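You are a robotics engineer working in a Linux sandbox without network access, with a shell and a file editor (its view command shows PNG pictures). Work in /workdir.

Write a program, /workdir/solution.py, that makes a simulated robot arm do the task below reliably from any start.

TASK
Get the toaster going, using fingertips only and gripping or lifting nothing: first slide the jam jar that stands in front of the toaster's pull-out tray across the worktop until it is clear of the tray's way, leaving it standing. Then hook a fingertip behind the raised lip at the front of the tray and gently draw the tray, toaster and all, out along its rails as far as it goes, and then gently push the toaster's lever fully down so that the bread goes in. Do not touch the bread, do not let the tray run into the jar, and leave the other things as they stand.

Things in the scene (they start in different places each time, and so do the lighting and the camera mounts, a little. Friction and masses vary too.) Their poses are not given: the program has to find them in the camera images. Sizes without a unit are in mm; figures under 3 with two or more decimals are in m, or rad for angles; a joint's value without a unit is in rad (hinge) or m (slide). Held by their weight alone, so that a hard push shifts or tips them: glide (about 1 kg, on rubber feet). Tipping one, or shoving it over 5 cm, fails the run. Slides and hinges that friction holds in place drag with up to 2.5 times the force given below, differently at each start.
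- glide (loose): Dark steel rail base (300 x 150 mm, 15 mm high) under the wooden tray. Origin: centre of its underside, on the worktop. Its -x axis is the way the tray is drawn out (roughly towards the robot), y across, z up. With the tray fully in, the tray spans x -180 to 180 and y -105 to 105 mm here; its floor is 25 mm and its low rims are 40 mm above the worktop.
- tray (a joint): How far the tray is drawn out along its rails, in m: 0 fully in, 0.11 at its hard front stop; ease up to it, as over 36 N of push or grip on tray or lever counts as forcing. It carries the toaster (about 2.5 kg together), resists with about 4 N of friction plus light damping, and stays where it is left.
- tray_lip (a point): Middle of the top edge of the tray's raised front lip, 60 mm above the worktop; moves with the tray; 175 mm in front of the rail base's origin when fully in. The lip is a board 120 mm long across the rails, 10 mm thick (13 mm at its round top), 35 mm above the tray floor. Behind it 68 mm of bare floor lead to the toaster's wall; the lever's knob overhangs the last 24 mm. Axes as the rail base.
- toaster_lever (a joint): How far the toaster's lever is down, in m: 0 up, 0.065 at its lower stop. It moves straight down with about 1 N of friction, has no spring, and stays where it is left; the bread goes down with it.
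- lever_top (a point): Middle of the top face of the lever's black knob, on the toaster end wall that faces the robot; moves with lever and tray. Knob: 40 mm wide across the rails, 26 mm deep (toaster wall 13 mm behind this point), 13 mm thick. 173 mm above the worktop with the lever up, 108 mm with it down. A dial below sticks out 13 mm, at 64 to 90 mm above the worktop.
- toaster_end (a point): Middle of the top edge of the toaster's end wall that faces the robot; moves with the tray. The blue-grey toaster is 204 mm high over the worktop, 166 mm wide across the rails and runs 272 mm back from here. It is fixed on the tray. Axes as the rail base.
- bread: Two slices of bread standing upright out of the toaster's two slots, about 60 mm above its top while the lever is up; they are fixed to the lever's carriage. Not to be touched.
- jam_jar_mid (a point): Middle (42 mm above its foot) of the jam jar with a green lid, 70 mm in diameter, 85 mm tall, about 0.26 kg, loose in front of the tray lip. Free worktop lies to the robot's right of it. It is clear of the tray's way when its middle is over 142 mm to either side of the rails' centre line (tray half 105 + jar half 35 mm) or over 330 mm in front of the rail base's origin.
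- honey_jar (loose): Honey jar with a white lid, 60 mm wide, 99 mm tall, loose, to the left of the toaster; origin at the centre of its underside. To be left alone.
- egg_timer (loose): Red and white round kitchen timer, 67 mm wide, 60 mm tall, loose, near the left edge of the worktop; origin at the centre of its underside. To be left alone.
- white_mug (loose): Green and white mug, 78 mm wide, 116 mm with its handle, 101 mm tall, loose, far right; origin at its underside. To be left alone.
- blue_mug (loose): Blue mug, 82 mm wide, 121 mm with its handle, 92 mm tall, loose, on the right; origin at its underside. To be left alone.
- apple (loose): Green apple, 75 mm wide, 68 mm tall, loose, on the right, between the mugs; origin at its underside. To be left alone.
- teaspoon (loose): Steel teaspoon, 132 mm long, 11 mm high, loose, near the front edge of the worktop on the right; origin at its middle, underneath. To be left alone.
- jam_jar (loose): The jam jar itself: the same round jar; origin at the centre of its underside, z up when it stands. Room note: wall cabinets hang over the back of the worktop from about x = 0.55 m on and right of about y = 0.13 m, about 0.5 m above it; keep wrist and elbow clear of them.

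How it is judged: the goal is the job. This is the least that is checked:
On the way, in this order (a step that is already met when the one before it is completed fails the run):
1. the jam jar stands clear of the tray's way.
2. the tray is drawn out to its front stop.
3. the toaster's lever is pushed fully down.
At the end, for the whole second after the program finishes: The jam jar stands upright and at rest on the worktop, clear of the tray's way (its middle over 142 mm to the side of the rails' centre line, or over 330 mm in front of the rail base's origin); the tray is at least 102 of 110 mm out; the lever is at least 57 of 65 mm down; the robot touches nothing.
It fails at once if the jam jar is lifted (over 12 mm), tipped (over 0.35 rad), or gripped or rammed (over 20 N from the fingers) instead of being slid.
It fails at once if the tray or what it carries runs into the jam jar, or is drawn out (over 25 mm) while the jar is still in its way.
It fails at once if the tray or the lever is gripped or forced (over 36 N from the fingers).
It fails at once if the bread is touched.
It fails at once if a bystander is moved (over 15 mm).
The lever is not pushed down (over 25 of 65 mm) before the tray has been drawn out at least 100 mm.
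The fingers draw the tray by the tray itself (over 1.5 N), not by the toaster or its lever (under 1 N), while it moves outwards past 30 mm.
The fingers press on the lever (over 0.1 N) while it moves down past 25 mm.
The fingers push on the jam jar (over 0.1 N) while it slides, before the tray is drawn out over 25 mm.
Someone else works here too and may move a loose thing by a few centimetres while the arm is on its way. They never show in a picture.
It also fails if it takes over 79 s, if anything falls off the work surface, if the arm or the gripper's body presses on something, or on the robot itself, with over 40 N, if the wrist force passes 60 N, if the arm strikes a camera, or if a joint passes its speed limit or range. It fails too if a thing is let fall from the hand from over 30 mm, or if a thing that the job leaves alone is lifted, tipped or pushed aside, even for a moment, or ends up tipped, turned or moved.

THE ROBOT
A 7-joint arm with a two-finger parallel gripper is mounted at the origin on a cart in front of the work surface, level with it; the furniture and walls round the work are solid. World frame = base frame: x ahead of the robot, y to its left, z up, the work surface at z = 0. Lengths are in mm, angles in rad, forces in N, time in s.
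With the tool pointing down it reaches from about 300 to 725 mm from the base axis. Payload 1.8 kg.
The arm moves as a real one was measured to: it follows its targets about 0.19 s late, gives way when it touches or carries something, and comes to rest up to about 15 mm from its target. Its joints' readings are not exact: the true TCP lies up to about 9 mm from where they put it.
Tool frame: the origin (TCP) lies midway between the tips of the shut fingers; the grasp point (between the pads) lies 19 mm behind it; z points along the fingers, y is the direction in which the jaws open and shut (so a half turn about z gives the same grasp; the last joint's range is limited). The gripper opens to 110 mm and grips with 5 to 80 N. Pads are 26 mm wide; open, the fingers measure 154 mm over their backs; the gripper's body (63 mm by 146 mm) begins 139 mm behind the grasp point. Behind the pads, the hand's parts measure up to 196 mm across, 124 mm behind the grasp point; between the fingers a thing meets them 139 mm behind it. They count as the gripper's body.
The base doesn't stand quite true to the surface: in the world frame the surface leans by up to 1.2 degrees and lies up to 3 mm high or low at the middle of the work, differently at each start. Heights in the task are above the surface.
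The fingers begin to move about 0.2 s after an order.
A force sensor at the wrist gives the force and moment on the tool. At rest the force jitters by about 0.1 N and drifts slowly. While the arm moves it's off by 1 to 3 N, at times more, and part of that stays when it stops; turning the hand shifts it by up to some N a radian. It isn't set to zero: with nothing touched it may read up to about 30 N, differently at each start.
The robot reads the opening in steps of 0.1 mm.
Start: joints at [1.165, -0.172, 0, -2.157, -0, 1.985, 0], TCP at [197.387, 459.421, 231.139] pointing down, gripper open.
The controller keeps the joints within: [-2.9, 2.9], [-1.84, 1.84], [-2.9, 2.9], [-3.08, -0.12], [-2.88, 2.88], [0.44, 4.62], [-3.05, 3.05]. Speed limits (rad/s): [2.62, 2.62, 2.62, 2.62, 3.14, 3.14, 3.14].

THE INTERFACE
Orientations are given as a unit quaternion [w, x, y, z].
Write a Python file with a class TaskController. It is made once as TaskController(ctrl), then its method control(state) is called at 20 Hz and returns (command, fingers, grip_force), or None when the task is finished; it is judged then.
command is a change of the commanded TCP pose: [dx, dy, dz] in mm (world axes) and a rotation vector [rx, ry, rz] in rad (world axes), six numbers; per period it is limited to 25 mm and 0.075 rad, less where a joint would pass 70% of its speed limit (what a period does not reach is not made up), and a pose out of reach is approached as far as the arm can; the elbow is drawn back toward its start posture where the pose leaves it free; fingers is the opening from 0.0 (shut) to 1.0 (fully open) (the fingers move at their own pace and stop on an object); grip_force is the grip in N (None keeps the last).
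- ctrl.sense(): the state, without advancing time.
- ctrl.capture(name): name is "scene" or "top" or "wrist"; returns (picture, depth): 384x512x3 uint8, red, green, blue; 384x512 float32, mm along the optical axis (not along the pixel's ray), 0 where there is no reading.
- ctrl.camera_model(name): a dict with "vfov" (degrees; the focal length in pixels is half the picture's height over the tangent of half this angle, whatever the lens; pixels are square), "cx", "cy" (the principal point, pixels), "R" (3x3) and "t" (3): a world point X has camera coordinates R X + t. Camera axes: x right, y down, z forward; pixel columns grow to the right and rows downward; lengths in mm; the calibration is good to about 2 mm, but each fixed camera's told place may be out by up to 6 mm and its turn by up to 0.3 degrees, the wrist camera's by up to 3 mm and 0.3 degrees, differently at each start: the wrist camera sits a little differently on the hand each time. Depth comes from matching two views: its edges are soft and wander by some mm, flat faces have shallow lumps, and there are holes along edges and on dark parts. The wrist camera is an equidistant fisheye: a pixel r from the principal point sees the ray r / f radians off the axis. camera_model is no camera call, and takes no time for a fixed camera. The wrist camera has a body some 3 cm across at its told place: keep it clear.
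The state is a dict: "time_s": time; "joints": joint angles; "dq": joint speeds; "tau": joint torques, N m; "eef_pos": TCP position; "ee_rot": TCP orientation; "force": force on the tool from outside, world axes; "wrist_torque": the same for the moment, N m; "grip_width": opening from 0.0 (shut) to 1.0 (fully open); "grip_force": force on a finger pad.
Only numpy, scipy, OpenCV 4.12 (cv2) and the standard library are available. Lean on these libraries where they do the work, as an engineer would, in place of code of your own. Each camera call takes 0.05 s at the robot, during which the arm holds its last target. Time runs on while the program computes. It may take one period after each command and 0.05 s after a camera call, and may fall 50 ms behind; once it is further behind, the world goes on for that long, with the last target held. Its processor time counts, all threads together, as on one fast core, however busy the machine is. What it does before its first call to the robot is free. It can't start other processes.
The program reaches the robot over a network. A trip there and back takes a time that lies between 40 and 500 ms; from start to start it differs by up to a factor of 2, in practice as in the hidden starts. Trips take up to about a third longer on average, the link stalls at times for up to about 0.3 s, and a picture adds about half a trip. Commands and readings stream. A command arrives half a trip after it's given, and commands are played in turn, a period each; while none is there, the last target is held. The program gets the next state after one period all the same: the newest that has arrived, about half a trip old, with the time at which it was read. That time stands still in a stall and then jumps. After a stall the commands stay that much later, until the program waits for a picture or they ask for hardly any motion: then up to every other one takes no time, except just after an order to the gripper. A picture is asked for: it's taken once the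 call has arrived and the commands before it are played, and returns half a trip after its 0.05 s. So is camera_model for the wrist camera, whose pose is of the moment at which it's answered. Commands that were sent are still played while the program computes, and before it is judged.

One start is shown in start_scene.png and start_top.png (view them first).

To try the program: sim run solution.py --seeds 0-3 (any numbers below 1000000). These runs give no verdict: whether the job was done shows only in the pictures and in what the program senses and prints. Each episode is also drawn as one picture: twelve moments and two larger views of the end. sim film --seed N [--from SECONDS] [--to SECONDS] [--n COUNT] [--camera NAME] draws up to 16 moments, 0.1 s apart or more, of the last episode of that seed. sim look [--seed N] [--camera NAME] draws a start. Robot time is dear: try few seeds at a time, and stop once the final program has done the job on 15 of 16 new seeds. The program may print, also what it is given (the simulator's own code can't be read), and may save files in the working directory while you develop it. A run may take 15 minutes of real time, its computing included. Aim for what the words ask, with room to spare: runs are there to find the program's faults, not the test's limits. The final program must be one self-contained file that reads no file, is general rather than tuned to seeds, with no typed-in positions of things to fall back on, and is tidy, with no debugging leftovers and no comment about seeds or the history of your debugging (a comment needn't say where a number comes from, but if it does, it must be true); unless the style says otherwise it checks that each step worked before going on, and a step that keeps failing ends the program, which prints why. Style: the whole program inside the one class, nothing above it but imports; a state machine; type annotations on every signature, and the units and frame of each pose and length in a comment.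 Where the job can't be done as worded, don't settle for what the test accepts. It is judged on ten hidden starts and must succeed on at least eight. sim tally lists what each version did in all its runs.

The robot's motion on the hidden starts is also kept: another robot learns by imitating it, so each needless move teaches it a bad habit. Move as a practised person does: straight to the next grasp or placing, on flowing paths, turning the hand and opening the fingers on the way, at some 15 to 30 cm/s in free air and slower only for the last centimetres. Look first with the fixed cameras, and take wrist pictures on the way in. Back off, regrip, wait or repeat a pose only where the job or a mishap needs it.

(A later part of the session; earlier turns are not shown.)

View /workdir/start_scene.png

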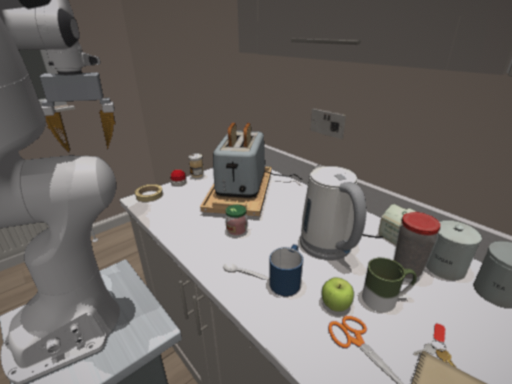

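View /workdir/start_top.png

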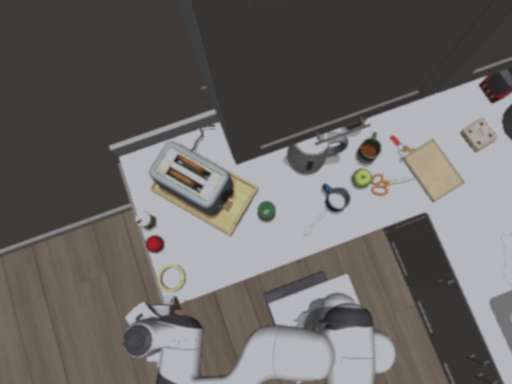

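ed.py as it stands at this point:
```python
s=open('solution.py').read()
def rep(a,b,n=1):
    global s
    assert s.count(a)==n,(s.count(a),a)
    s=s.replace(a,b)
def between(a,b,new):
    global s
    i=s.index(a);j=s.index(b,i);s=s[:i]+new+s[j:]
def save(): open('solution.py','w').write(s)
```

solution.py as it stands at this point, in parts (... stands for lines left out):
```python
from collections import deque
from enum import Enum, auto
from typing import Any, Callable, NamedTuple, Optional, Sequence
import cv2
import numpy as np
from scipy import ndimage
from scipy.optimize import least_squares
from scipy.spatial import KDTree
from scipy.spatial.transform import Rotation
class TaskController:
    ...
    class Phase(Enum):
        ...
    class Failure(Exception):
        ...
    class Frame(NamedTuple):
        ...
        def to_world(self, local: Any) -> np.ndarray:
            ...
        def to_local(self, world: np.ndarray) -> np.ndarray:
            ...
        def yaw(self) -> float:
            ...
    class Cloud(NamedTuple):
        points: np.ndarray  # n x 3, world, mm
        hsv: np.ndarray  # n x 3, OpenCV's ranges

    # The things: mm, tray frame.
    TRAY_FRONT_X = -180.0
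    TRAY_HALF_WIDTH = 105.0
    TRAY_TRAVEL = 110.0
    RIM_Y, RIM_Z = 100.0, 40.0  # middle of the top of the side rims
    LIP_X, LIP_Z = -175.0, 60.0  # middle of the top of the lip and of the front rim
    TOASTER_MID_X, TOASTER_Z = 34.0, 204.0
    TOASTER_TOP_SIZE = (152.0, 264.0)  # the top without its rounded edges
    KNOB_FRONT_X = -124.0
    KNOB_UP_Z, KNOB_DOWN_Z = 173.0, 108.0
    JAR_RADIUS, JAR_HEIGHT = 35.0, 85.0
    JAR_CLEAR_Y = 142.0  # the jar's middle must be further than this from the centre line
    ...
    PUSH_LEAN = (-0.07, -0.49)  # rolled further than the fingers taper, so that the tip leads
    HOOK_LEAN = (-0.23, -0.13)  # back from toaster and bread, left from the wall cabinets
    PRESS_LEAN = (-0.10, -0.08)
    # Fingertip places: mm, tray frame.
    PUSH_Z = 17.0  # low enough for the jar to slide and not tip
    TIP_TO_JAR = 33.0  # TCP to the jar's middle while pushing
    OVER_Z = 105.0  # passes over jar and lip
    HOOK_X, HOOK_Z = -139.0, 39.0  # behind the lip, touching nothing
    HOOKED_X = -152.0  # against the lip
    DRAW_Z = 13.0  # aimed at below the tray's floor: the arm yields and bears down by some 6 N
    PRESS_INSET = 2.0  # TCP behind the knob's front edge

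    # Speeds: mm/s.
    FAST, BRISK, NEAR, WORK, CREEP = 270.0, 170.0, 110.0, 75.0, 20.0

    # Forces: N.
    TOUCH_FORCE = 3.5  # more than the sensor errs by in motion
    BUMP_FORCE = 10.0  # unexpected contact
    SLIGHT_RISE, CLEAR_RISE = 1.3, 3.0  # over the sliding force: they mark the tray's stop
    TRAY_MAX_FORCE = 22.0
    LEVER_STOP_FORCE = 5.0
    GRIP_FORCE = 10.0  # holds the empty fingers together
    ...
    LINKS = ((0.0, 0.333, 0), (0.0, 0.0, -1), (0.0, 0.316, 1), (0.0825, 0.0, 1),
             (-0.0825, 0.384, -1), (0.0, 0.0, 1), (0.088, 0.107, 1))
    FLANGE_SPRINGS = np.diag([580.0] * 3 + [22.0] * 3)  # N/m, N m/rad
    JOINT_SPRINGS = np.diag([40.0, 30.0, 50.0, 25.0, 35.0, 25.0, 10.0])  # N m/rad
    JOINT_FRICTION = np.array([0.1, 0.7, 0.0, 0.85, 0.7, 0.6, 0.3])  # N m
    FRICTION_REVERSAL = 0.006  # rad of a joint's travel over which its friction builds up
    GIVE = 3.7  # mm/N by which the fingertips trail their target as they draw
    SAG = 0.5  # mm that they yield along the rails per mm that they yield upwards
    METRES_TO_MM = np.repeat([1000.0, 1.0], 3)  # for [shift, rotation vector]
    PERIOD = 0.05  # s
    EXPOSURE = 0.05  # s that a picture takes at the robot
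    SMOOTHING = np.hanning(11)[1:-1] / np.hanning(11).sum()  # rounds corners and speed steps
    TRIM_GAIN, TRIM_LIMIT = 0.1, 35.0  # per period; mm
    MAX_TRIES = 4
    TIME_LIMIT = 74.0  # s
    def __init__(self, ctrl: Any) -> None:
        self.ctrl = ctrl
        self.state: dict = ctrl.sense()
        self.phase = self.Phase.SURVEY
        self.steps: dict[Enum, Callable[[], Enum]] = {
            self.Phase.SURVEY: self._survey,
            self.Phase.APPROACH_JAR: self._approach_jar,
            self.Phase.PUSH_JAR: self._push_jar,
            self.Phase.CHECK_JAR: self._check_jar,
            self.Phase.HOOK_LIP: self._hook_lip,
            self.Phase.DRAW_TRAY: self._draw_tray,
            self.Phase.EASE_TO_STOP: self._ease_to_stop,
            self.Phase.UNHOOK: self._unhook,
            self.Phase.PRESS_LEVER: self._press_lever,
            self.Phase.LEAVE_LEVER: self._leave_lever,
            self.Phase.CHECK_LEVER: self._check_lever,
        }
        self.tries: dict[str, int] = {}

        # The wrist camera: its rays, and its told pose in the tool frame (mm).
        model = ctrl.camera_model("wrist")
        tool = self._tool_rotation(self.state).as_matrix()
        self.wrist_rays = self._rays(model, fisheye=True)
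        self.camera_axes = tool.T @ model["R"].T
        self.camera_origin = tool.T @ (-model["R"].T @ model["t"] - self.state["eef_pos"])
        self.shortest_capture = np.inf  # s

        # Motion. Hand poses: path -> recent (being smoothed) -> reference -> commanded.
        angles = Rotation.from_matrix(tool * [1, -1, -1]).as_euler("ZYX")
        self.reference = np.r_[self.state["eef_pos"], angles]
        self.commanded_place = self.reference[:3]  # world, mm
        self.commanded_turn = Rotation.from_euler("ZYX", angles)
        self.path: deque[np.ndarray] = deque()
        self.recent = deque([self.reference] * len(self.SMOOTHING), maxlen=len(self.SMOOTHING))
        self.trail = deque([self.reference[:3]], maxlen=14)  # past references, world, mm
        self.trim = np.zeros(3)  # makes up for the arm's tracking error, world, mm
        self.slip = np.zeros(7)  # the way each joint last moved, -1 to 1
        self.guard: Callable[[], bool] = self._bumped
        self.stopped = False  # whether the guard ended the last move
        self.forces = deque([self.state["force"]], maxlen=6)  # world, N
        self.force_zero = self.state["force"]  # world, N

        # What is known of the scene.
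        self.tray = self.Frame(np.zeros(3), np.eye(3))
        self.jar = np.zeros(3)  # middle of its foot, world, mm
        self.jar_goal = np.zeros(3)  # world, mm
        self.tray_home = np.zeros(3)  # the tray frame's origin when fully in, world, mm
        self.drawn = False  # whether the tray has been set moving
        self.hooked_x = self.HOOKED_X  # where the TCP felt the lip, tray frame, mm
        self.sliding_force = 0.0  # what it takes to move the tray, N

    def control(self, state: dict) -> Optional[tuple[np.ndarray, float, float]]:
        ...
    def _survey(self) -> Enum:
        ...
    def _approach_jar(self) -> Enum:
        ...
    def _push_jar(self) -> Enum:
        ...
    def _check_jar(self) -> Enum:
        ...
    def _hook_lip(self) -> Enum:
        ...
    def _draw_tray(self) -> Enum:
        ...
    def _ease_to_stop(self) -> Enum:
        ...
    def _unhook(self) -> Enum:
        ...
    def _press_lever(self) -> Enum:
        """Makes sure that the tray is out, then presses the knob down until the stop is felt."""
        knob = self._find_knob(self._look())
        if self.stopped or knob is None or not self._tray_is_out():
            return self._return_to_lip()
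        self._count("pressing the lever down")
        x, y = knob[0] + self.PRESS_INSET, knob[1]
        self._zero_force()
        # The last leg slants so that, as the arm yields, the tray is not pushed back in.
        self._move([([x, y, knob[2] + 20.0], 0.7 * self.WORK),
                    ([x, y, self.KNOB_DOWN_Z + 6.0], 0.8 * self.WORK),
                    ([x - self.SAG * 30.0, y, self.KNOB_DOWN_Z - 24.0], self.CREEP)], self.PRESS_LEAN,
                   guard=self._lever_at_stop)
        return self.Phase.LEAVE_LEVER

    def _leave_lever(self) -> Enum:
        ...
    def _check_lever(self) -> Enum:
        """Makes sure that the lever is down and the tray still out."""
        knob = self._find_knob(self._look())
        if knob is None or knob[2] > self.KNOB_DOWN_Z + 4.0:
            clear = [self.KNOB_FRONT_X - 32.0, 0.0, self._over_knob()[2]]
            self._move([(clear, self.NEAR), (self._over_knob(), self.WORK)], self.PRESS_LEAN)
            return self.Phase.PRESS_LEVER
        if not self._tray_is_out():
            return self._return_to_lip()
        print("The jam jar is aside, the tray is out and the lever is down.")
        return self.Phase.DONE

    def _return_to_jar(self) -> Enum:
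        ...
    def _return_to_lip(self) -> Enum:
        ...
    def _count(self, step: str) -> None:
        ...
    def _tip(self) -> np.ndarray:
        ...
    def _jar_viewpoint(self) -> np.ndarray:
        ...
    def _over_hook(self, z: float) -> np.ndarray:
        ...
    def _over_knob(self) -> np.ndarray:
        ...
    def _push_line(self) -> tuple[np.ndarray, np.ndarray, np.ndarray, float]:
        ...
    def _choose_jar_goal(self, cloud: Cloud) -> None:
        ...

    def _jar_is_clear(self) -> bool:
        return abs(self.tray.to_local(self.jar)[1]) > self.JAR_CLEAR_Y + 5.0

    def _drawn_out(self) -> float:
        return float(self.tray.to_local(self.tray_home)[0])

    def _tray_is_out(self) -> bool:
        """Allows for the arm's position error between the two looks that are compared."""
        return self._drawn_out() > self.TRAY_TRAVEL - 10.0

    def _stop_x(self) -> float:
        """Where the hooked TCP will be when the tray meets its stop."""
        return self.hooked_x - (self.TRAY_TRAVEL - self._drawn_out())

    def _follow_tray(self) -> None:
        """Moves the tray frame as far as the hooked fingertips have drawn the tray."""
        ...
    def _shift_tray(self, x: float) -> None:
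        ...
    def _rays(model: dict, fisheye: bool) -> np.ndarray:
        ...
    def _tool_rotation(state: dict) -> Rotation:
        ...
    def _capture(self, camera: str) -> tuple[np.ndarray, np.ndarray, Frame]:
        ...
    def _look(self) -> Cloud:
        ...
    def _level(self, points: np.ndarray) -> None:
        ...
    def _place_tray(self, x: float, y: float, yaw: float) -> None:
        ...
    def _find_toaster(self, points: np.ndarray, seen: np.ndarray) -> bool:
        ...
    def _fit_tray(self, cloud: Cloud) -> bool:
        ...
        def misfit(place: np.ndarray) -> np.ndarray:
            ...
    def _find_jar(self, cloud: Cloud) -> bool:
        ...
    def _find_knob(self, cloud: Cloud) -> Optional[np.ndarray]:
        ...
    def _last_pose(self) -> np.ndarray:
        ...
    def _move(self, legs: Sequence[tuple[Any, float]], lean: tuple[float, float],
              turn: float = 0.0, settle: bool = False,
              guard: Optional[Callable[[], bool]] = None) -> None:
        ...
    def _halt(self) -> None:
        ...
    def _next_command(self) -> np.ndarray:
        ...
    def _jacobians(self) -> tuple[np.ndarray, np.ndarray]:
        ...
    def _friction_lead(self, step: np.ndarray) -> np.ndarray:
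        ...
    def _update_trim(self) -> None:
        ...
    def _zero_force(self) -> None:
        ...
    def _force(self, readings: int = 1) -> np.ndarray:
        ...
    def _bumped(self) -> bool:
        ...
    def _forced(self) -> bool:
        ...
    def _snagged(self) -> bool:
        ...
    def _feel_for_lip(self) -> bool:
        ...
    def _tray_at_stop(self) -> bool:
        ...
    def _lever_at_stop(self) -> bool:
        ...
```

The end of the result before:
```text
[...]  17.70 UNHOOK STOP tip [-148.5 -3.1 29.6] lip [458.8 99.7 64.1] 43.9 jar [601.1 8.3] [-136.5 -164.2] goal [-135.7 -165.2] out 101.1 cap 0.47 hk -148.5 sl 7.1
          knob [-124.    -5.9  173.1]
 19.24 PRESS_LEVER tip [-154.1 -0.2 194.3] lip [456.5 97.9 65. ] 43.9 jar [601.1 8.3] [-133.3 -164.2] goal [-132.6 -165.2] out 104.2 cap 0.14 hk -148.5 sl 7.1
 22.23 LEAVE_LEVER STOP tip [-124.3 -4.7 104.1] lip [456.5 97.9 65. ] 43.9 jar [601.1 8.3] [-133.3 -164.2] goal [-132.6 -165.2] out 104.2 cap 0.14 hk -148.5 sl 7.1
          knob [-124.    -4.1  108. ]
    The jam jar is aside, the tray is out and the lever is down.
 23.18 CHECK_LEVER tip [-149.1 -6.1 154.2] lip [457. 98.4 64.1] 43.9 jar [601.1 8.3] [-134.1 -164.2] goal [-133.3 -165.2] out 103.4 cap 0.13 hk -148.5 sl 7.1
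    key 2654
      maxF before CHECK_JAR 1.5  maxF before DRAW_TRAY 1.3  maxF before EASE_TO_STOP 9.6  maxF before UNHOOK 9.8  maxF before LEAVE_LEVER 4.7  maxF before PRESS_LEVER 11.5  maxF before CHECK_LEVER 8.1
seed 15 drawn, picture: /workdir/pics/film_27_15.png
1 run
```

```bash
cd /workdir; python3 - <<'E'
from ed import *
rep("PRESS_INSET = 2.0","PRESS_INSET = 5.0")
between("    def _tray_is_out","    def _stop_x","")
rep("        if self.stopped or knob is None or not self._tray_is_out():\n            return self._return_to_lip()\n",
"""        if self.stopped or knob is None or self._drawn_out() < self.LEAST_SEEN_TRAVEL:
            return self._return_to_lip()
        self.out_before_press = self._drawn_out()
""")
rep("        if not self._tray_is_out():\n","        if self._drawn_out() < self.out_before_press - 5.0:\n")
rep("    TRAY_TRAVEL = 110.0\n","    TRAY_TRAVEL = 110.0\n    LEAST_SEEN_TRAVEL = 98.0  # allows for the arm's position error between two looks\n")
rep("        self.sliding_force = 0.0","        self.out_before_press = 0.0  # how far the tray was seen to be out, mm\n        self.sliding_force = 0.0")
save()
E
sed -i 's/ and s._tray_is_out()//' inj.txt; cat -n solution.py
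```

```text
     1	from collections import deque
     2	from enum import Enum, auto
     3	from typing import Any, Callable, NamedTuple, Optional, Sequence
     4	
     5	import cv2
     6	import numpy as np
     7	from scipy import ndimage
     8	from scipy.optimize import least_squares
     9	from scipy.spatial import KDTree
    10	from scipy.spatial.transform import Rotation
    11	
    12	
    13	class TaskController:
    14	    """Slides the jam jar aside, draws the tray out and presses the toaster's lever.
    15	
    16	    All three are done with the tips of the shut fingers.
    17	
    18	    Units: mm, rad, N, s. Frames:
    19	      world  the robot's base frame.
    20	      tray   on the worktop under the tray's middle, moving with the tray; x along the
    21	             rails away from the robot, y to the left, z the worktop's normal.
    22	      tool   at the fingertips; z along the fingers, x towards the wrist camera.
    23	    A hand pose is [x, y, z, yaw, pitch, roll]: the TCP in the world frame (mm), and
    24	    intrinsic Z-Y-X angles (rad) away from "fingers down, tool x along world x".
    25	    """
    26	
    27	    class Phase(Enum):
    28	        SURVEY = auto()
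    29	        APPROACH_JAR = auto()
    30	        PUSH_JAR = auto()
    31	        CHECK_JAR = auto()
    32	        HOOK_LIP = auto()
    33	        DRAW_TRAY = auto()
    34	        EASE_TO_STOP = auto()
    35	        UNHOOK = auto()
    36	        PRESS_LEVER = auto()
    37	        LEAVE_LEVER = auto()
    38	        CHECK_LEVER = auto()
    39	        DONE = auto()
    40	
    41	    class Failure(Exception):
    42	        """A step cannot be completed; the message says why."""
    43	
    44	    class Frame(NamedTuple):
    45	        origin: np.ndarray  # world, mm
    46	        axes: np.ndarray  # the frame's axes as columns, world
    47	
    48	        def to_world(self, local: Any) -> np.ndarray:
    49	            return self.origin + np.asarray(local) @ self.axes.T
    50	
    51	        def to_local(self, world: np.ndarray) -> np.ndarray:
    52	            return (world - self.origin) @ self.axes
    53	
    54	        def yaw(self) -> float:
    55	            return float(np.arctan2(self.axes[1, 0], self.axes[0, 0]))
    56	
    57	    class Cloud(NamedTuple):
    58	        points: np.ndarray  # n x 3, world, mm
    59	        hsv: np.ndarray  # n x 3, OpenCV's ranges
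    60	
    61	    # The things: mm, tray frame.
    62	    TRAY_FRONT_X = -180.0
    63	    TRAY_HALF_WIDTH = 105.0
    64	    TRAY_TRAVEL = 110.0
    65	    LEAST_SEEN_TRAVEL = 98.0  # allows for the arm's position error between two looks
    66	    RIM_Y, RIM_Z = 100.0, 40.0  # middle of the top of the side rims
    67	    LIP_X, LIP_Z = -175.0, 60.0  # middle of the top of the lip and of the front rim
    68	    TOASTER_MID_X, TOASTER_Z = 34.0, 204.0
    69	    TOASTER_TOP_SIZE = (152.0, 264.0)  # the top without its rounded edges
    70	    KNOB_FRONT_X = -124.0
    71	    KNOB_UP_Z, KNOB_DOWN_Z = 173.0, 108.0
    72	    JAR_RADIUS, JAR_HEIGHT = 35.0, 85.0
    73	    JAR_CLEAR_Y = 142.0  # the jar's middle must be further than this from the centre line
    74	
    75	    # The hand's (pitch, roll) for each job: rad.
    76	    PUSH_LEAN = (-0.07, -0.49)  # rolled further than the fingers taper, so that the tip leads
    77	    HOOK_LEAN = (-0.23, -0.13)  # back from toaster and bread, left from the wall cabinets
    78	    PRESS_LEAN = (-0.10, -0.08)
    79	
    80	    # Fingertip places: mm, tray frame.
    81	    PUSH_Z = 17.0  # low enough for the jar to slide and not tip
    82	    TIP_TO_JAR = 33.0  # TCP to the jar's middle while pushing
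    83	    OVER_Z = 105.0  # passes over jar and lip
    84	    HOOK_X, HOOK_Z = -139.0, 39.0  # behind the lip, touching nothing
    85	    HOOKED_X = -152.0  # against the lip
    86	    DRAW_Z = 13.0  # aimed at below the tray's floor: the arm yields and bears down by some 6 N
    87	    PRESS_INSET = 5.0  # TCP behind the knob's front edge
    88	
    89	    # Speeds: mm/s.
    90	    FAST, BRISK, NEAR, WORK, CREEP = 270.0, 170.0, 110.0, 75.0, 20.0
    91	
    92	    # Forces: N.
    93	    TOUCH_FORCE = 3.5  # more than the sensor errs by in motion
    94	    BUMP_FORCE = 10.0  # unexpected contact
    95	    SLIGHT_RISE, CLEAR_RISE = 1.3, 3.0  # over the sliding force: they mark the tray's stop
    96	    TRAY_MAX_FORCE = 22.0
    97	    LEVER_STOP_FORCE = 5.0
    98	    GRIP_FORCE = 10.0  # holds the empty fingers together
    99	
   100	    # The arm. Links are modified Denavit-Hartenberg (a: m, d: m, alpha: quarter turns);
   101	    # springs and friction are a rough model of how it follows its targets.
   102	    LINKS = ((0.0, 0.333, 0), (0.0, 0.0, -1), (0.0, 0.316, 1), (0.0825, 0.0, 1),
   103	             (-0.0825, 0.384, -1), (0.0, 0.0, 1), (0.088, 0.107, 1))
   104	    FLANGE_SPRINGS = np.diag([580.0] * 3 + [22.0] * 3)  # N/m, N m/rad
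   105	    JOINT_SPRINGS = np.diag([40.0, 30.0, 50.0, 25.0, 35.0, 25.0, 10.0])  # N m/rad
   106	    JOINT_FRICTION = np.array([0.1, 0.7, 0.0, 0.85, 0.7, 0.6, 0.3])  # N m
   107	    FRICTION_REVERSAL = 0.006  # rad of a joint's travel over which its friction builds up
   108	    GIVE = 3.7  # mm/N by which the fingertips trail their target as they draw
   109	    SAG = 0.5  # mm that they yield along the rails per mm that they yield upwards
   110	
   111	    METRES_TO_MM = np.repeat([1000.0, 1.0], 3)  # for [shift, rotation vector]
   112	    PERIOD = 0.05  # s
   113	    EXPOSURE = 0.05  # s that a picture takes at the robot
   114	    SMOOTHING = np.hanning(11)[1:-1] / np.hanning(11).sum()  # rounds corners and speed steps
   115	    TRIM_GAIN, TRIM_LIMIT = 0.1, 35.0  # per period; mm
   116	    MAX_TRIES = 4
   117	    TIME_LIMIT = 74.0  # s
   118	
   119	    def __init__(self, ctrl: Any) -> None:
   120	        self.ctrl = ctrl
   121	        self.state: dict = ctrl.sense()
   122	        self.phase = self.Phase.SURVEY
   123	        self.steps: dict[Enum, Callable[[], Enum]] = {
   124	            self.Phase.SURVEY: self._survey,
   125	            self.Phase.APPROACH_JAR: self._approach_jar,
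   126	            self.Phase.PUSH_JAR: self._push_jar,
   127	            self.Phase.CHECK_JAR: self._check_jar,
   128	            self.Phase.HOOK_LIP: self._hook_lip,
   129	            self.Phase.DRAW_TRAY: self._draw_tray,
   130	            self.Phase.EASE_TO_STOP: self._ease_to_stop,
   131	            self.Phase.UNHOOK: self._unhook,
   132	            self.Phase.PRESS_LEVER: self._press_lever,
   133	            self.Phase.LEAVE_LEVER: self._leave_lever,
   134	            self.Phase.CHECK_LEVER: self._check_lever,
   135	        }
   136	        self.tries: dict[str, int] = {}
   137	
   138	        # The wrist camera: its rays, and its told pose in the tool frame (mm).
   139	        model = ctrl.camera_model("wrist")
   140	        tool = self._tool_rotation(self.state).as_matrix()
   141	        self.wrist_rays = self._rays(model, fisheye=True)
   142	        self.camera_axes = tool.T @ model["R"].T
   143	        self.camera_origin = tool.T @ (-model["R"].T @ model["t"] - self.state["eef_pos"])
   144	        self.shortest_capture = np.inf  # s
   145	
   146	        # Motion. Hand poses: path -> recent (being smoothed) -> reference -> commanded.
   147	        angles = Rotation.from_matrix(tool * [1, -1, -1]).as_euler("ZYX")
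   148	        self.reference = np.r_[self.state["eef_pos"], angles]
   149	        self.commanded_place = self.reference[:3]  # world, mm
   150	        self.commanded_turn = Rotation.from_euler("ZYX", angles)
   151	        self.path: deque[np.ndarray] = deque()
   152	        self.recent = deque([self.reference] * len(self.SMOOTHING), maxlen=len(self.SMOOTHING))
   153	        self.trail = deque([self.reference[:3]], maxlen=14)  # past references, world, mm
   154	        self.trim = np.zeros(3)  # makes up for the arm's tracking error, world, mm
   155	        self.slip = np.zeros(7)  # the way each joint last moved, -1 to 1
   156	        self.guard: Callable[[], bool] = self._bumped
   157	        self.stopped = False  # whether the guard ended the last move
   158	        self.forces = deque([self.state["force"]], maxlen=6)  # world, N
   159	        self.force_zero = self.state["force"]  # world, N
   160	
   161	        # What is known of the scene.
   162	        self.tray = self.Frame(np.zeros(3), np.eye(3))
   163	        self.jar = np.zeros(3)  # middle of its foot, world, mm
   164	        self.jar_goal = np.zeros(3)  # world, mm
   165	        self.tray_home = np.zeros(3)  # the tray frame's origin when fully in, world, mm
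   166	        self.drawn = False  # whether the tray has been set moving
   167	        self.hooked_x = self.HOOKED_X  # where the TCP felt the lip, tray frame, mm
   168	        self.out_before_press = 0.0  # how far the tray was seen to be out, mm
   169	        self.sliding_force = 0.0  # what it takes to move the tray, N
   170	
   171	    def control(self, state: dict) -> Optional[tuple[np.ndarray, float, float]]:
   172	        """Plays the planned move; when that ends, the current phase plans the next."""
   173	        self.state = state
   174	        self.forces.append(state["force"])
   175	        if self.path and self.guard():
   176	            self._halt()
   177	        try:
   178	            if state["time_s"] > self.TIME_LIMIT:
   179	                raise self.Failure("out of time")
   180	            while not self.path:
   181	                if self.phase is self.Phase.DONE:
   182	                    return None
   183	                self.phase = self.steps[self.phase]()
   184	        except self.Failure as failure:
   185	            print(f"Gave up in {self.phase.name}: {failure}.")
   186	            return None
   187	        return self._next_command(), 0.0, self.GRIP_FORCE
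   188	
   189	    # ------------------------------------------------------------------ phases
   190	
   191	    def _survey(self) -> Enum:
   192	        """Finds toaster and jar from above and sets off for the jar."""
   193	        self._count("finding the toaster and the jam jar")
   194	        model = self.ctrl.camera_model("top")
   195	        picture, depth, _ = self._capture("top")
   196	        points = (self._rays(model, fisheye=False) * depth[..., None] - model["t"]) @ model["R"]
   197	        seen = (depth > 0) & (np.hypot(points[..., 0], points[..., 1]) < 1000.0)
   198	        cloud = self.Cloud(points[seen], cv2.cvtColor(picture, cv2.COLOR_RGB2HSV)[seen])
   199	        self.tray = self.Frame(np.zeros(3), np.eye(3))
   200	        self._level(cloud.points[cloud.points[:, 0] > 300.0])
   201	        if not (self._find_toaster(points, seen) and self._find_jar(cloud)):
   202	            return self.Phase.SURVEY
   203	        self._move([(self._jar_viewpoint(), self.FAST)], self.PUSH_LEAN)
   204	        return self.Phase.APPROACH_JAR
   205	
   206	    def _approach_jar(self) -> Enum:
   207	        """Looks in passing, chooses where the jar shall go and glides down behind it."""
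   208	        self._count("sliding the jam jar clear")
   209	        cloud = self._look()
   210	        if not (self._fit_tray(cloud) and self._find_jar(cloud)):
   211	            self._move([(self._jar_viewpoint(), self.NEAR)], self.PUSH_LEAN, settle=True)
   212	            return self.Phase.APPROACH_JAR
   213	        self._choose_jar_goal(cloud)
   214	        behind, _, heading, turn = self._push_line()
   215	        self._zero_force()
   216	        self._move([(behind - heading * 65.0 + [0.0, 0.0, 25.0], self.BRISK),
   217	                    (behind - heading * 25.0, self.NEAR)], self.PUSH_LEAN, turn)
   218	        return self.Phase.PUSH_JAR
   219	
   220	    def _push_jar(self) -> Enum:
   221	        """Takes a last look, as the jar may have been moved, and slides it to its goal."""
   222	        cloud = self._look()
   223	        if self.stopped or not (self._fit_tray(cloud) and self._find_jar(cloud)):
   224	            return self._return_to_jar()
   225	        self._choose_jar_goal(cloud)
   226	        behind, end, heading, turn = self._push_line()
   227	        gap = (behind - self.tray.to_local(self._last_pose()[:3])) @ heading
   228	        if gap < 10.0:  # the jar has come nearer: do not glide on into it
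   229	            self._halt()
   230	        self._zero_force()
   231	        self._move([(behind - heading * np.clip(gap / 2, 10.0, 20.0), self.WORK)],
   232	                   self.PUSH_LEAN, turn)
   233	        self._move([(behind + heading * 3.0, 0.7 * self.WORK), (end - heading * 8.0, 1.3 * self.WORK),
   234	                    (end, 0.5 * self.WORK)], self.PUSH_LEAN, turn, settle=True)
   235	        return self.Phase.CHECK_JAR
   236	
   237	    def _check_jar(self) -> Enum:
   238	        """Makes sure that the jar stands clear, then swings over to the lip."""
   239	        cloud = self._look()
   240	        self._fit_tray(cloud)
   241	        if not (self._find_jar(cloud) and self._jar_is_clear()):
   242	            return self._return_to_jar()
   243	        tip, hover = self._tip(), self._over_hook(self.OVER_Z - 8.0)
   244	        self._zero_force()
   245	        self._move([(tip + [0.0, 35.0, 35.0], self.BRISK),
   246	                    ([self.LIP_X - 25.0, tip[1] / 3, self.OVER_Z], self.BRISK),
   247	                    (hover + [-18.0, -8.0, 8.0], self.BRISK), (hover, self.WORK)], self.HOOK_LEAN)
   248	        return self.Phase.HOOK_LIP
   249	
   250	    def _hook_lip(self) -> Enum:
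   251	        """Locates the lip from close by and lowers the fingertips behind it."""
   252	        self._count("hooking the tray and drawing it to its stop")
   253	        cloud = self._look()
   254	        if self.stopped or not self._fit_tray(cloud):
   255	            return self._return_to_lip()
   256	        if self._find_jar(cloud) and not self._jar_is_clear():
   257	            return self._return_to_jar()
   258	        if not self.drawn or self._drawn_out() < 0.0:
   259	            self.tray_home = self.tray.origin
   260	        self._zero_force()
   261	        self._move([(self._over_hook(self.LIP_Z + 25.0), self.WORK),
   262	                    (self._over_hook(self.HOOK_Z), self.WORK)], self.HOOK_LEAN)
   263	        return self.Phase.DRAW_TRAY
   264	
   265	    def _draw_tray(self) -> Enum:
   266	        """Takes up the lip and draws the tray most of the way out.
   267	
   268	        The rail base slips at little more than the rails' friction, so the fingertips also
   269	        bear down lightly on the tray, which gives its feet more hold.
   270	        """
   271	        if self.stopped:
   272	            return self._return_to_lip()
   273	        self.hooked_x = self.HOOKED_X
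   274	        self._zero_force()
   275	        self._move([([self.HOOKED_X - 6.0, 0.0, self.HOOK_Z - 2.0], 0.6 * self.WORK),
   276	                    ([self.HOOKED_X - 28.0, 0.0, self.DRAW_Z], self.WORK),
< truncated lines 277-468 >
...x())
   469	
   470	    def _look(self) -> Cloud:
   471	        """The wrist camera's view without the hand and smeared edges; levels the tray frame."""
   472	        picture, depth, tool = self._capture("wrist")
   473	        filled = cv2.medianBlur(depth, 3)
   474	        step = cv2.morphologyEx(filled, cv2.MORPH_GRADIENT, np.ones((3, 3), np.uint8))
   475	        keep = (depth > 0) & (depth < 600.0) & (step < 0.03 * depth)
   476	        keep[1::2, ::2] = keep[::2, 1::2] = False
   477	        in_tool = (self.wrist_rays[keep] * depth[keep, None]) @ self.camera_axes.T + self.camera_origin
   478	        across, along, up = np.abs(in_tool[:, 0]), np.abs(in_tool[:, 1]), -in_tool[:, 2]
   479	        hand = (up > 115.0) & (across < 45.0) & (along < 90.0)
   480	        hand |= (up > -6.0) & (across < 20.0) & (along < 10.0 + 0.45 * up)
   481	        cloud = self.Cloud(tool.to_world(in_tool[~hand]),
   482	                           cv2.cvtColor(picture, cv2.COLOR_RGB2HSV)[keep][~hand])
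   483	        self._level(cloud.points)
   484	        return cloud
   485	
   486	    def _level(self, points: np.ndarray) -> None:
   487	        """Sets the tray frame down on the plane of the worktop among the points (world, mm)."""
   488	        local = self.tray.to_local(points[::8])
   489	        local = local[np.abs(local[:, 2]) < 25.0]
   490	        if len(local) < 100:
   491	            return
   492	        design = np.c_[local[:, :2], np.ones(len(local))]
   493	        residual = local[:, 2] - np.median(local[:, 2])
   494	        for _ in range(5):
   495	            inlier = np.abs(residual) <= 3.0 * np.median(np.abs(residual))
   496	            plane = np.linalg.lstsq(design[inlier], local[inlier, 2], rcond=None)[0]
   497	            residual = local[:, 2] - design @ plane
   498	        lean = Rotation.from_rotvec([plane[1], -plane[0], 0.0]).as_matrix()
   499	        self.tray = self.Frame(self.tray.to_world([0.0, 0.0, plane[2]]), self.tray.axes @ lean)
   500	
   501	    def _place_tray(self, x: float, y: float, yaw: float) -> None:
   502	        """Moves the tray frame within the worktop's plane (mm, rad, in the frame as it was)."""
   503	        self.tray = self.Frame(self.tray.to_world([x, y, 0.0]),
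   504	                               self.tray.axes @ Rotation.from_euler("z", yaw).as_matrix())
   505	
   506	    def _find_toaster(self, points: np.ndarray, seen: np.ndarray) -> bool:
   507	        """Places the tray frame roughly, by the toaster's top in an image of world points."""
   508	        local = self.tray.to_local(points)
   509	        rise = local[..., 2] - self.TOASTER_Z
   510	        blobs, _ = ndimage.label(ndimage.binary_closing(seen & (rise > -24.0) & (rise < 76.0),
   511	                                                        iterations=2))
   512	        blobs[~seen | (np.abs(rise) > 24.0)] = 0
   513	        outlines = [cv2.minAreaRect(local[blobs == label][:, :2].astype(np.float32))
   514	                    for label in np.flatnonzero(np.bincount(blobs.ravel()) > 500) if label]
   515	        misfits = [np.abs(np.sort(size) - self.TOASTER_TOP_SIZE).max() for _, size, _ in outlines]
   516	        if not misfits or min(misfits) > 40.0:
   517	            return False
   518	        middle, size, degrees = outlines[int(np.argmin(misfits))]
   519	        yaw = np.radians(degrees if size[0] > size[1] else degrees - 90.0)
   520	        if np.dot([np.cos(yaw), np.sin(yaw)], middle) < 0:
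   521	            yaw += np.pi
   522	        self._place_tray(middle[0], middle[1], yaw)
   523	        self._shift_tray(-self.TOASTER_MID_X)
   524	        return True
   525	
   526	    def _fit_tray(self, cloud: Cloud) -> bool:
   527	        """Places the tray frame by the tops of the wooden rims and of the lip."""
   528	        local = self.tray.to_local(cloud.points)
   529	        hue, saturation = cloud.hsv[:, 0], cloud.hsv[:, 1]
   530	        wood = ((hue > 6) & (hue < 36) & (saturation > 50) & (np.abs(local[:, 1]) < 160.0)
   531	                & (local[:, 0] > self.LIP_X - 60.0) & (local[:, 0] < 60.0))
   532	        lip = local[wood & (np.abs(local[:, 2] - self.LIP_Z - 1.5) < 3.5), :2]
   533	        rim = local[wood & (np.abs(local[:, 2] - self.RIM_Z) < 2.5), :2]
   534	        if len(lip) < 20 or len(rim) < 60:
   535	            return False
   536	        lip, rim = lip[::len(lip) // 200 + 1], rim[::len(rim) // 400 + 1]
   537	
   538	        def misfit(place: np.ndarray) -> np.ndarray:
   539	            cos, sin = np.cos(place[2]), np.sin(place[2])
   540	            axes = np.array([[cos, -sin], [sin, cos]])
   541	            on_lip, on_rim = (lip - place[:2]) @ axes, (rim - place[:2]) @ axes
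   542	            front, side = on_rim[:, 0] - self.LIP_X, self.RIM_Y - np.abs(on_rim[:, 1])
   543	            return np.r_[on_lip[:, 0] - self.LIP_X, np.minimum(front, side)]
   544	
   545	        start = [np.median(lip[:, 0]) - self.LIP_X, 0.0, 0.0]
   546	        fit = least_squares(misfit, start, loss="soft_l1", f_scale=4.0,
   547	                            x_scale=[1.0, 1.0, 0.005], ftol=1e-4)
   548	        if np.mean(np.abs(fit.fun) < 7.0) < 0.8:
   549	            return False
   550	        self._place_tray(*fit.x)
   551	        return True
   552	
   553	    def _find_jar(self, cloud: Cloud) -> bool:
   554	        """Locates the jar by its green lid, which is at its full height only if it stands."""
   555	        local = self.tray.to_local(cloud.points)
   556	        hue, saturation = cloud.hsv[:, 0], cloud.hsv[:, 1]
   557	        lid = local[(hue > 45) & (hue < 95) & (saturation > 45)
   558	                    & (np.abs(local[:, 2] - self.JAR_HEIGHT) < 8.0) & (np.abs(local[:, 1]) < 260.0)
   559	                    & (local[:, 0] > self.LIP_X - 220.0) & (local[:, 0] < self.LIP_X + 120.0), :2]
   560	        if len(lid) < 40:
   561	            return False
   562	        lid = lid[np.linalg.norm(lid - np.median(lid, axis=0), axis=1) < 1.4 * self.JAR_RADIUS]
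   563	        middle, radius = cv2.minEnclosingCircle(lid.astype(np.float32))
   564	        if not 0.7 < radius / self.JAR_RADIUS < 1.2:
   565	            return False
   566	        self.jar = self.tray.to_world([*middle, 0.0])
   567	        return True
   568	
   569	    def _find_knob(self, cloud: Cloud) -> Optional[np.ndarray]:
   570	        """Moves the tray frame along the rails to the knob; returns the middle of the front
   571	        edge of the knob's top (mm, tray frame)."""
   572	        local = self.tray.to_local(cloud.points)
   573	        knob = local[(cloud.hsv[:, 2] < 75) & (np.abs(local[:, 1]) < 35.0)
   574	                     & (local[:, 2] > self.KNOB_DOWN_Z - 8.0) & (local[:, 2] < self.KNOB_UP_Z + 8.0)
   575	                     & (local[:, 0] > self.KNOB_FRONT_X - 40.0)
   576	                     & (local[:, 0] < self.KNOB_FRONT_X + self.TRAY_TRAVEL + 30.0)]
   577	        if len(knob) < 40:
   578	            return None
   579	        knob = knob[knob[:, 0] < np.percentile(knob[:, 0], 2) + 16.0]
   580	        top = np.median(knob[:, 2])
   581	        knob = knob[np.abs(knob[:, 2] - top) < 3.0]
   582	        if len(knob) < 25:
   583	            return None
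   584	        self._shift_tray(np.percentile(knob[:, 0], 2) - 1.5 - self.KNOB_FRONT_X)
   585	        return np.array([self.KNOB_FRONT_X, np.percentile(knob[:, 1], [3, 97]).mean(), top])
   586	
   587	    # ------------------------------------------------------------------ motion
   588	
   589	    def _last_pose(self) -> np.ndarray:
   590	        return self.path[-1] if self.path else self.recent[-1]
   591	
   592	    def _move(self, legs: Sequence[tuple[Any, float]], lean: tuple[float, float],
   593	              turn: float = 0.0, settle: bool = False,
   594	              guard: Optional[Callable[[], bool]] = None) -> None:
   595	        """Adds legs of (fingertip place: mm, tray frame; speed: mm/s) to the path.
   596	
   597	        On the way the hand turns to `lean`, and to `turn` from the rails' direction (rad).
   598	        With `settle` the move comes to rest; without, it flows into the next.
   599	        `guard` ends the move early; by default any unexpected contact does.
   600	        """
   601	        start = self._last_pose()
   602	        places = np.vstack([start[:3], self.tray.to_world([place for place, _ in legs])])
   603	        durations = np.linalg.norm(np.diff(places, axis=0), axis=1) / [speed for _, speed in legs]
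   604	        times = np.r_[0.0, np.cumsum(durations + 1e-3)]
   605	        share = np.linspace(0.0, 1.0, max(round(times[-1] / self.PERIOD), 1) + 1)[1:]
   606	        angles = np.array([self.tray.yaw() + turn, *lean])
   607	        poses = np.c_[np.transpose([np.interp(share * times[-1], times, axis) for axis in places.T]),
   608	                      start[3:] + np.outer(share, angles - start[3:])]
   609	        self.path.extend(poses)
   610	        if settle:
   611	            self.path.extend([poses[-1]] * (len(self.SMOOTHING) - 1))
   612	        self.guard = guard or self._bumped
   613	        self.stopped = False
   614	
   615	    def _halt(self) -> None:
   616	        self.path.clear()
   617	        self.recent.extend([self.reference] * len(self.SMOOTHING))
   618	        self.stopped = True
   619	
   620	    def _next_command(self) -> np.ndarray:
   621	        """Advances the reference by a period; returns the change of the commanded pose."""
   622	        previous = self.reference
   623	        self.recent.append(self.path.popleft())
   624	        self.reference = self.SMOOTHING @ np.array(self.recent)
   625	        self.trail.append(self.reference[:3])
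   626	        self._update_trim()
   627	        turn = Rotation.from_euler("ZYX", self.reference[3:])
   628	        turned = turn * Rotation.from_euler("ZYX", previous[3:]).inv()
   629	        lead = self._friction_lead(np.r_[self.reference[:3] - previous[:3], turned.as_rotvec()])
   630	        place = self.reference[:3] + self.trim + lead[:3]
   631	        turn = Rotation.from_rotvec(lead[3:]) * turn
   632	        command = np.r_[place - self.commanded_place, (turn * self.commanded_turn.inv()).as_rotvec()]
   633	        self.commanded_place, self.commanded_turn = place, turn
   634	        return command
   635	
   636	    def _jacobians(self) -> tuple[np.ndarray, np.ndarray]:
   637	        """The arm's Jacobians at the flange and at the TCP (m and rad per rad, world axes)."""
   638	        place, axes, joint_places, joint_axes = np.zeros(3), np.eye(3), [], []
   639	        for (a, d, alpha), angle in zip(self.LINKS, self.state["joints"]):
   640	            place = place + a * axes[:, 0]
   641	            axes = axes @ Rotation.from_euler("XZ", [alpha * np.pi / 2, angle]).as_matrix()
   642	            place = place + d * axes[:, 2]
   643	            joint_places.append(place)
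   644	            joint_axes.append(axes[:, 2])
   645	        at_flange, at_tcp = (np.hstack([np.cross(joint_axes, point - joint_places), joint_axes]).T
   646	                             for point in (place, self.state["eef_pos"] / 1000.0))
   647	        return at_flange, at_tcp
   648	
   649	    def _friction_lead(self, step: np.ndarray) -> np.ndarray:
   650	        """How far the target must lead the TCP to overcome the joints' friction while it makes
   651	        this step. Both are [shift: mm, rotation vector: rad], world axes."""
   652	        at_flange, at_tcp = self._jacobians()
   653	        joint_step = np.linalg.pinv(at_tcp) @ (step / self.METRES_TO_MM)
   654	        self.slip = np.clip(self.slip + joint_step / self.FRICTION_REVERSAL, -1.0, 1.0)
   655	        stiffness = at_flange.T @ self.FLANGE_SPRINGS @ at_flange + self.JOINT_SPRINGS
   656	        joint_lead = np.linalg.solve(stiffness, self.JOINT_FRICTION * self.slip)
   657	        return self.METRES_TO_MM * (at_tcp @ joint_lead)
   658	
   659	    def _update_trim(self) -> None:
   660	        """Integrates the TCP's distance from the recent reference path, which lag leaves alone."""
   661	        if np.linalg.norm(self._force()) > self.TOUCH_FORCE:
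   662	            return  # the arm is to give way to what it touches
   663	        trail = np.array(self.trail)
   664	        offsets, pieces = trail[:-1] - self.state["eef_pos"], np.diff(trail, axis=0)
   665	        along = -np.sum(offsets * pieces, axis=1) / (np.sum(pieces ** 2, axis=1) + 1e-9)
   666	        offsets += pieces * np.clip(along, 0.0, 1.0)[:, None]
   667	        error = offsets[np.argmin(np.linalg.norm(offsets, axis=1))]
   668	        self.trim = np.clip(self.trim + self.TRIM_GAIN * np.clip(error, -10.0, 10.0),
   669	                            -self.TRIM_LIMIT, self.TRIM_LIMIT)
   670	
   671	    # ------------------------------------------------------------------ guards
   672	
   673	    def _zero_force(self) -> None:
   674	        self.force_zero = np.median(self.forces, axis=0)
   675	
   676	    def _force(self, readings: int = 1) -> np.ndarray:
   677	        """The force on the fingers over the last readings (N, tray frame)."""
   678	        return (np.median(list(self.forces)[-readings:], axis=0) - self.force_zero) @ self.tray.axes
   679	
   680	    def _bumped(self) -> bool:
   681	        return bool(np.linalg.norm(self._force()) > self.BUMP_FORCE)
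   682	
   683	    def _forced(self) -> bool:
   684	        """For moves that start in contact."""
   685	        return bool(np.linalg.norm(self._force()) > self.TRAY_MAX_FORCE + 6.0)
   686	
   687	    def _snagged(self) -> bool:
   688	        """The tray is jammed, or the fingertips have come down on the lip."""
   689	        force = self._force()
   690	        on_lip = force[2] > self.BUMP_FORCE / 2 and self._tip()[2] > self.LIP_Z - 6.0
   691	        return bool(on_lip or np.linalg.norm(force) > self.TRAY_MAX_FORCE)
   692	
   693	    def _feel_for_lip(self) -> bool:
   694	        """Notes where the pull begins."""
   695	        x = self._tip()[0]
   696	        if self._force()[0] < self.TOUCH_FORCE and abs(x - self.HOOKED_X) < 8.0:
   697	            self.hooked_x = x
   698	        return self._snagged()
   699	
   700	    def _tray_at_stop(self) -> bool:
   701	        """A slight rise of the pull at the end of the travel, or a clear one near it. Beyond
   702	        the travel's end, further pulling would only drag the rail base."""
   703	        rise, to_go = self._force(2)[0] - self.sliding_force, self._tip()[0] - self._stop_x()
   704	        return bool(to_go < -4.0 or (to_go < 9.0 and rise > self.SLIGHT_RISE)
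   705	                    or (to_go < 16.0 and rise > self.CLEAR_RISE)) or self._snagged()
   706	
   707	    def _lever_at_stop(self) -> bool:
   708	        risen = self._force()[2] > self.LEVER_STOP_FORCE
   709	        return bool(risen and self._tip()[2] < self.KNOB_DOWN_Z + 12.0) or self._bumped()
```

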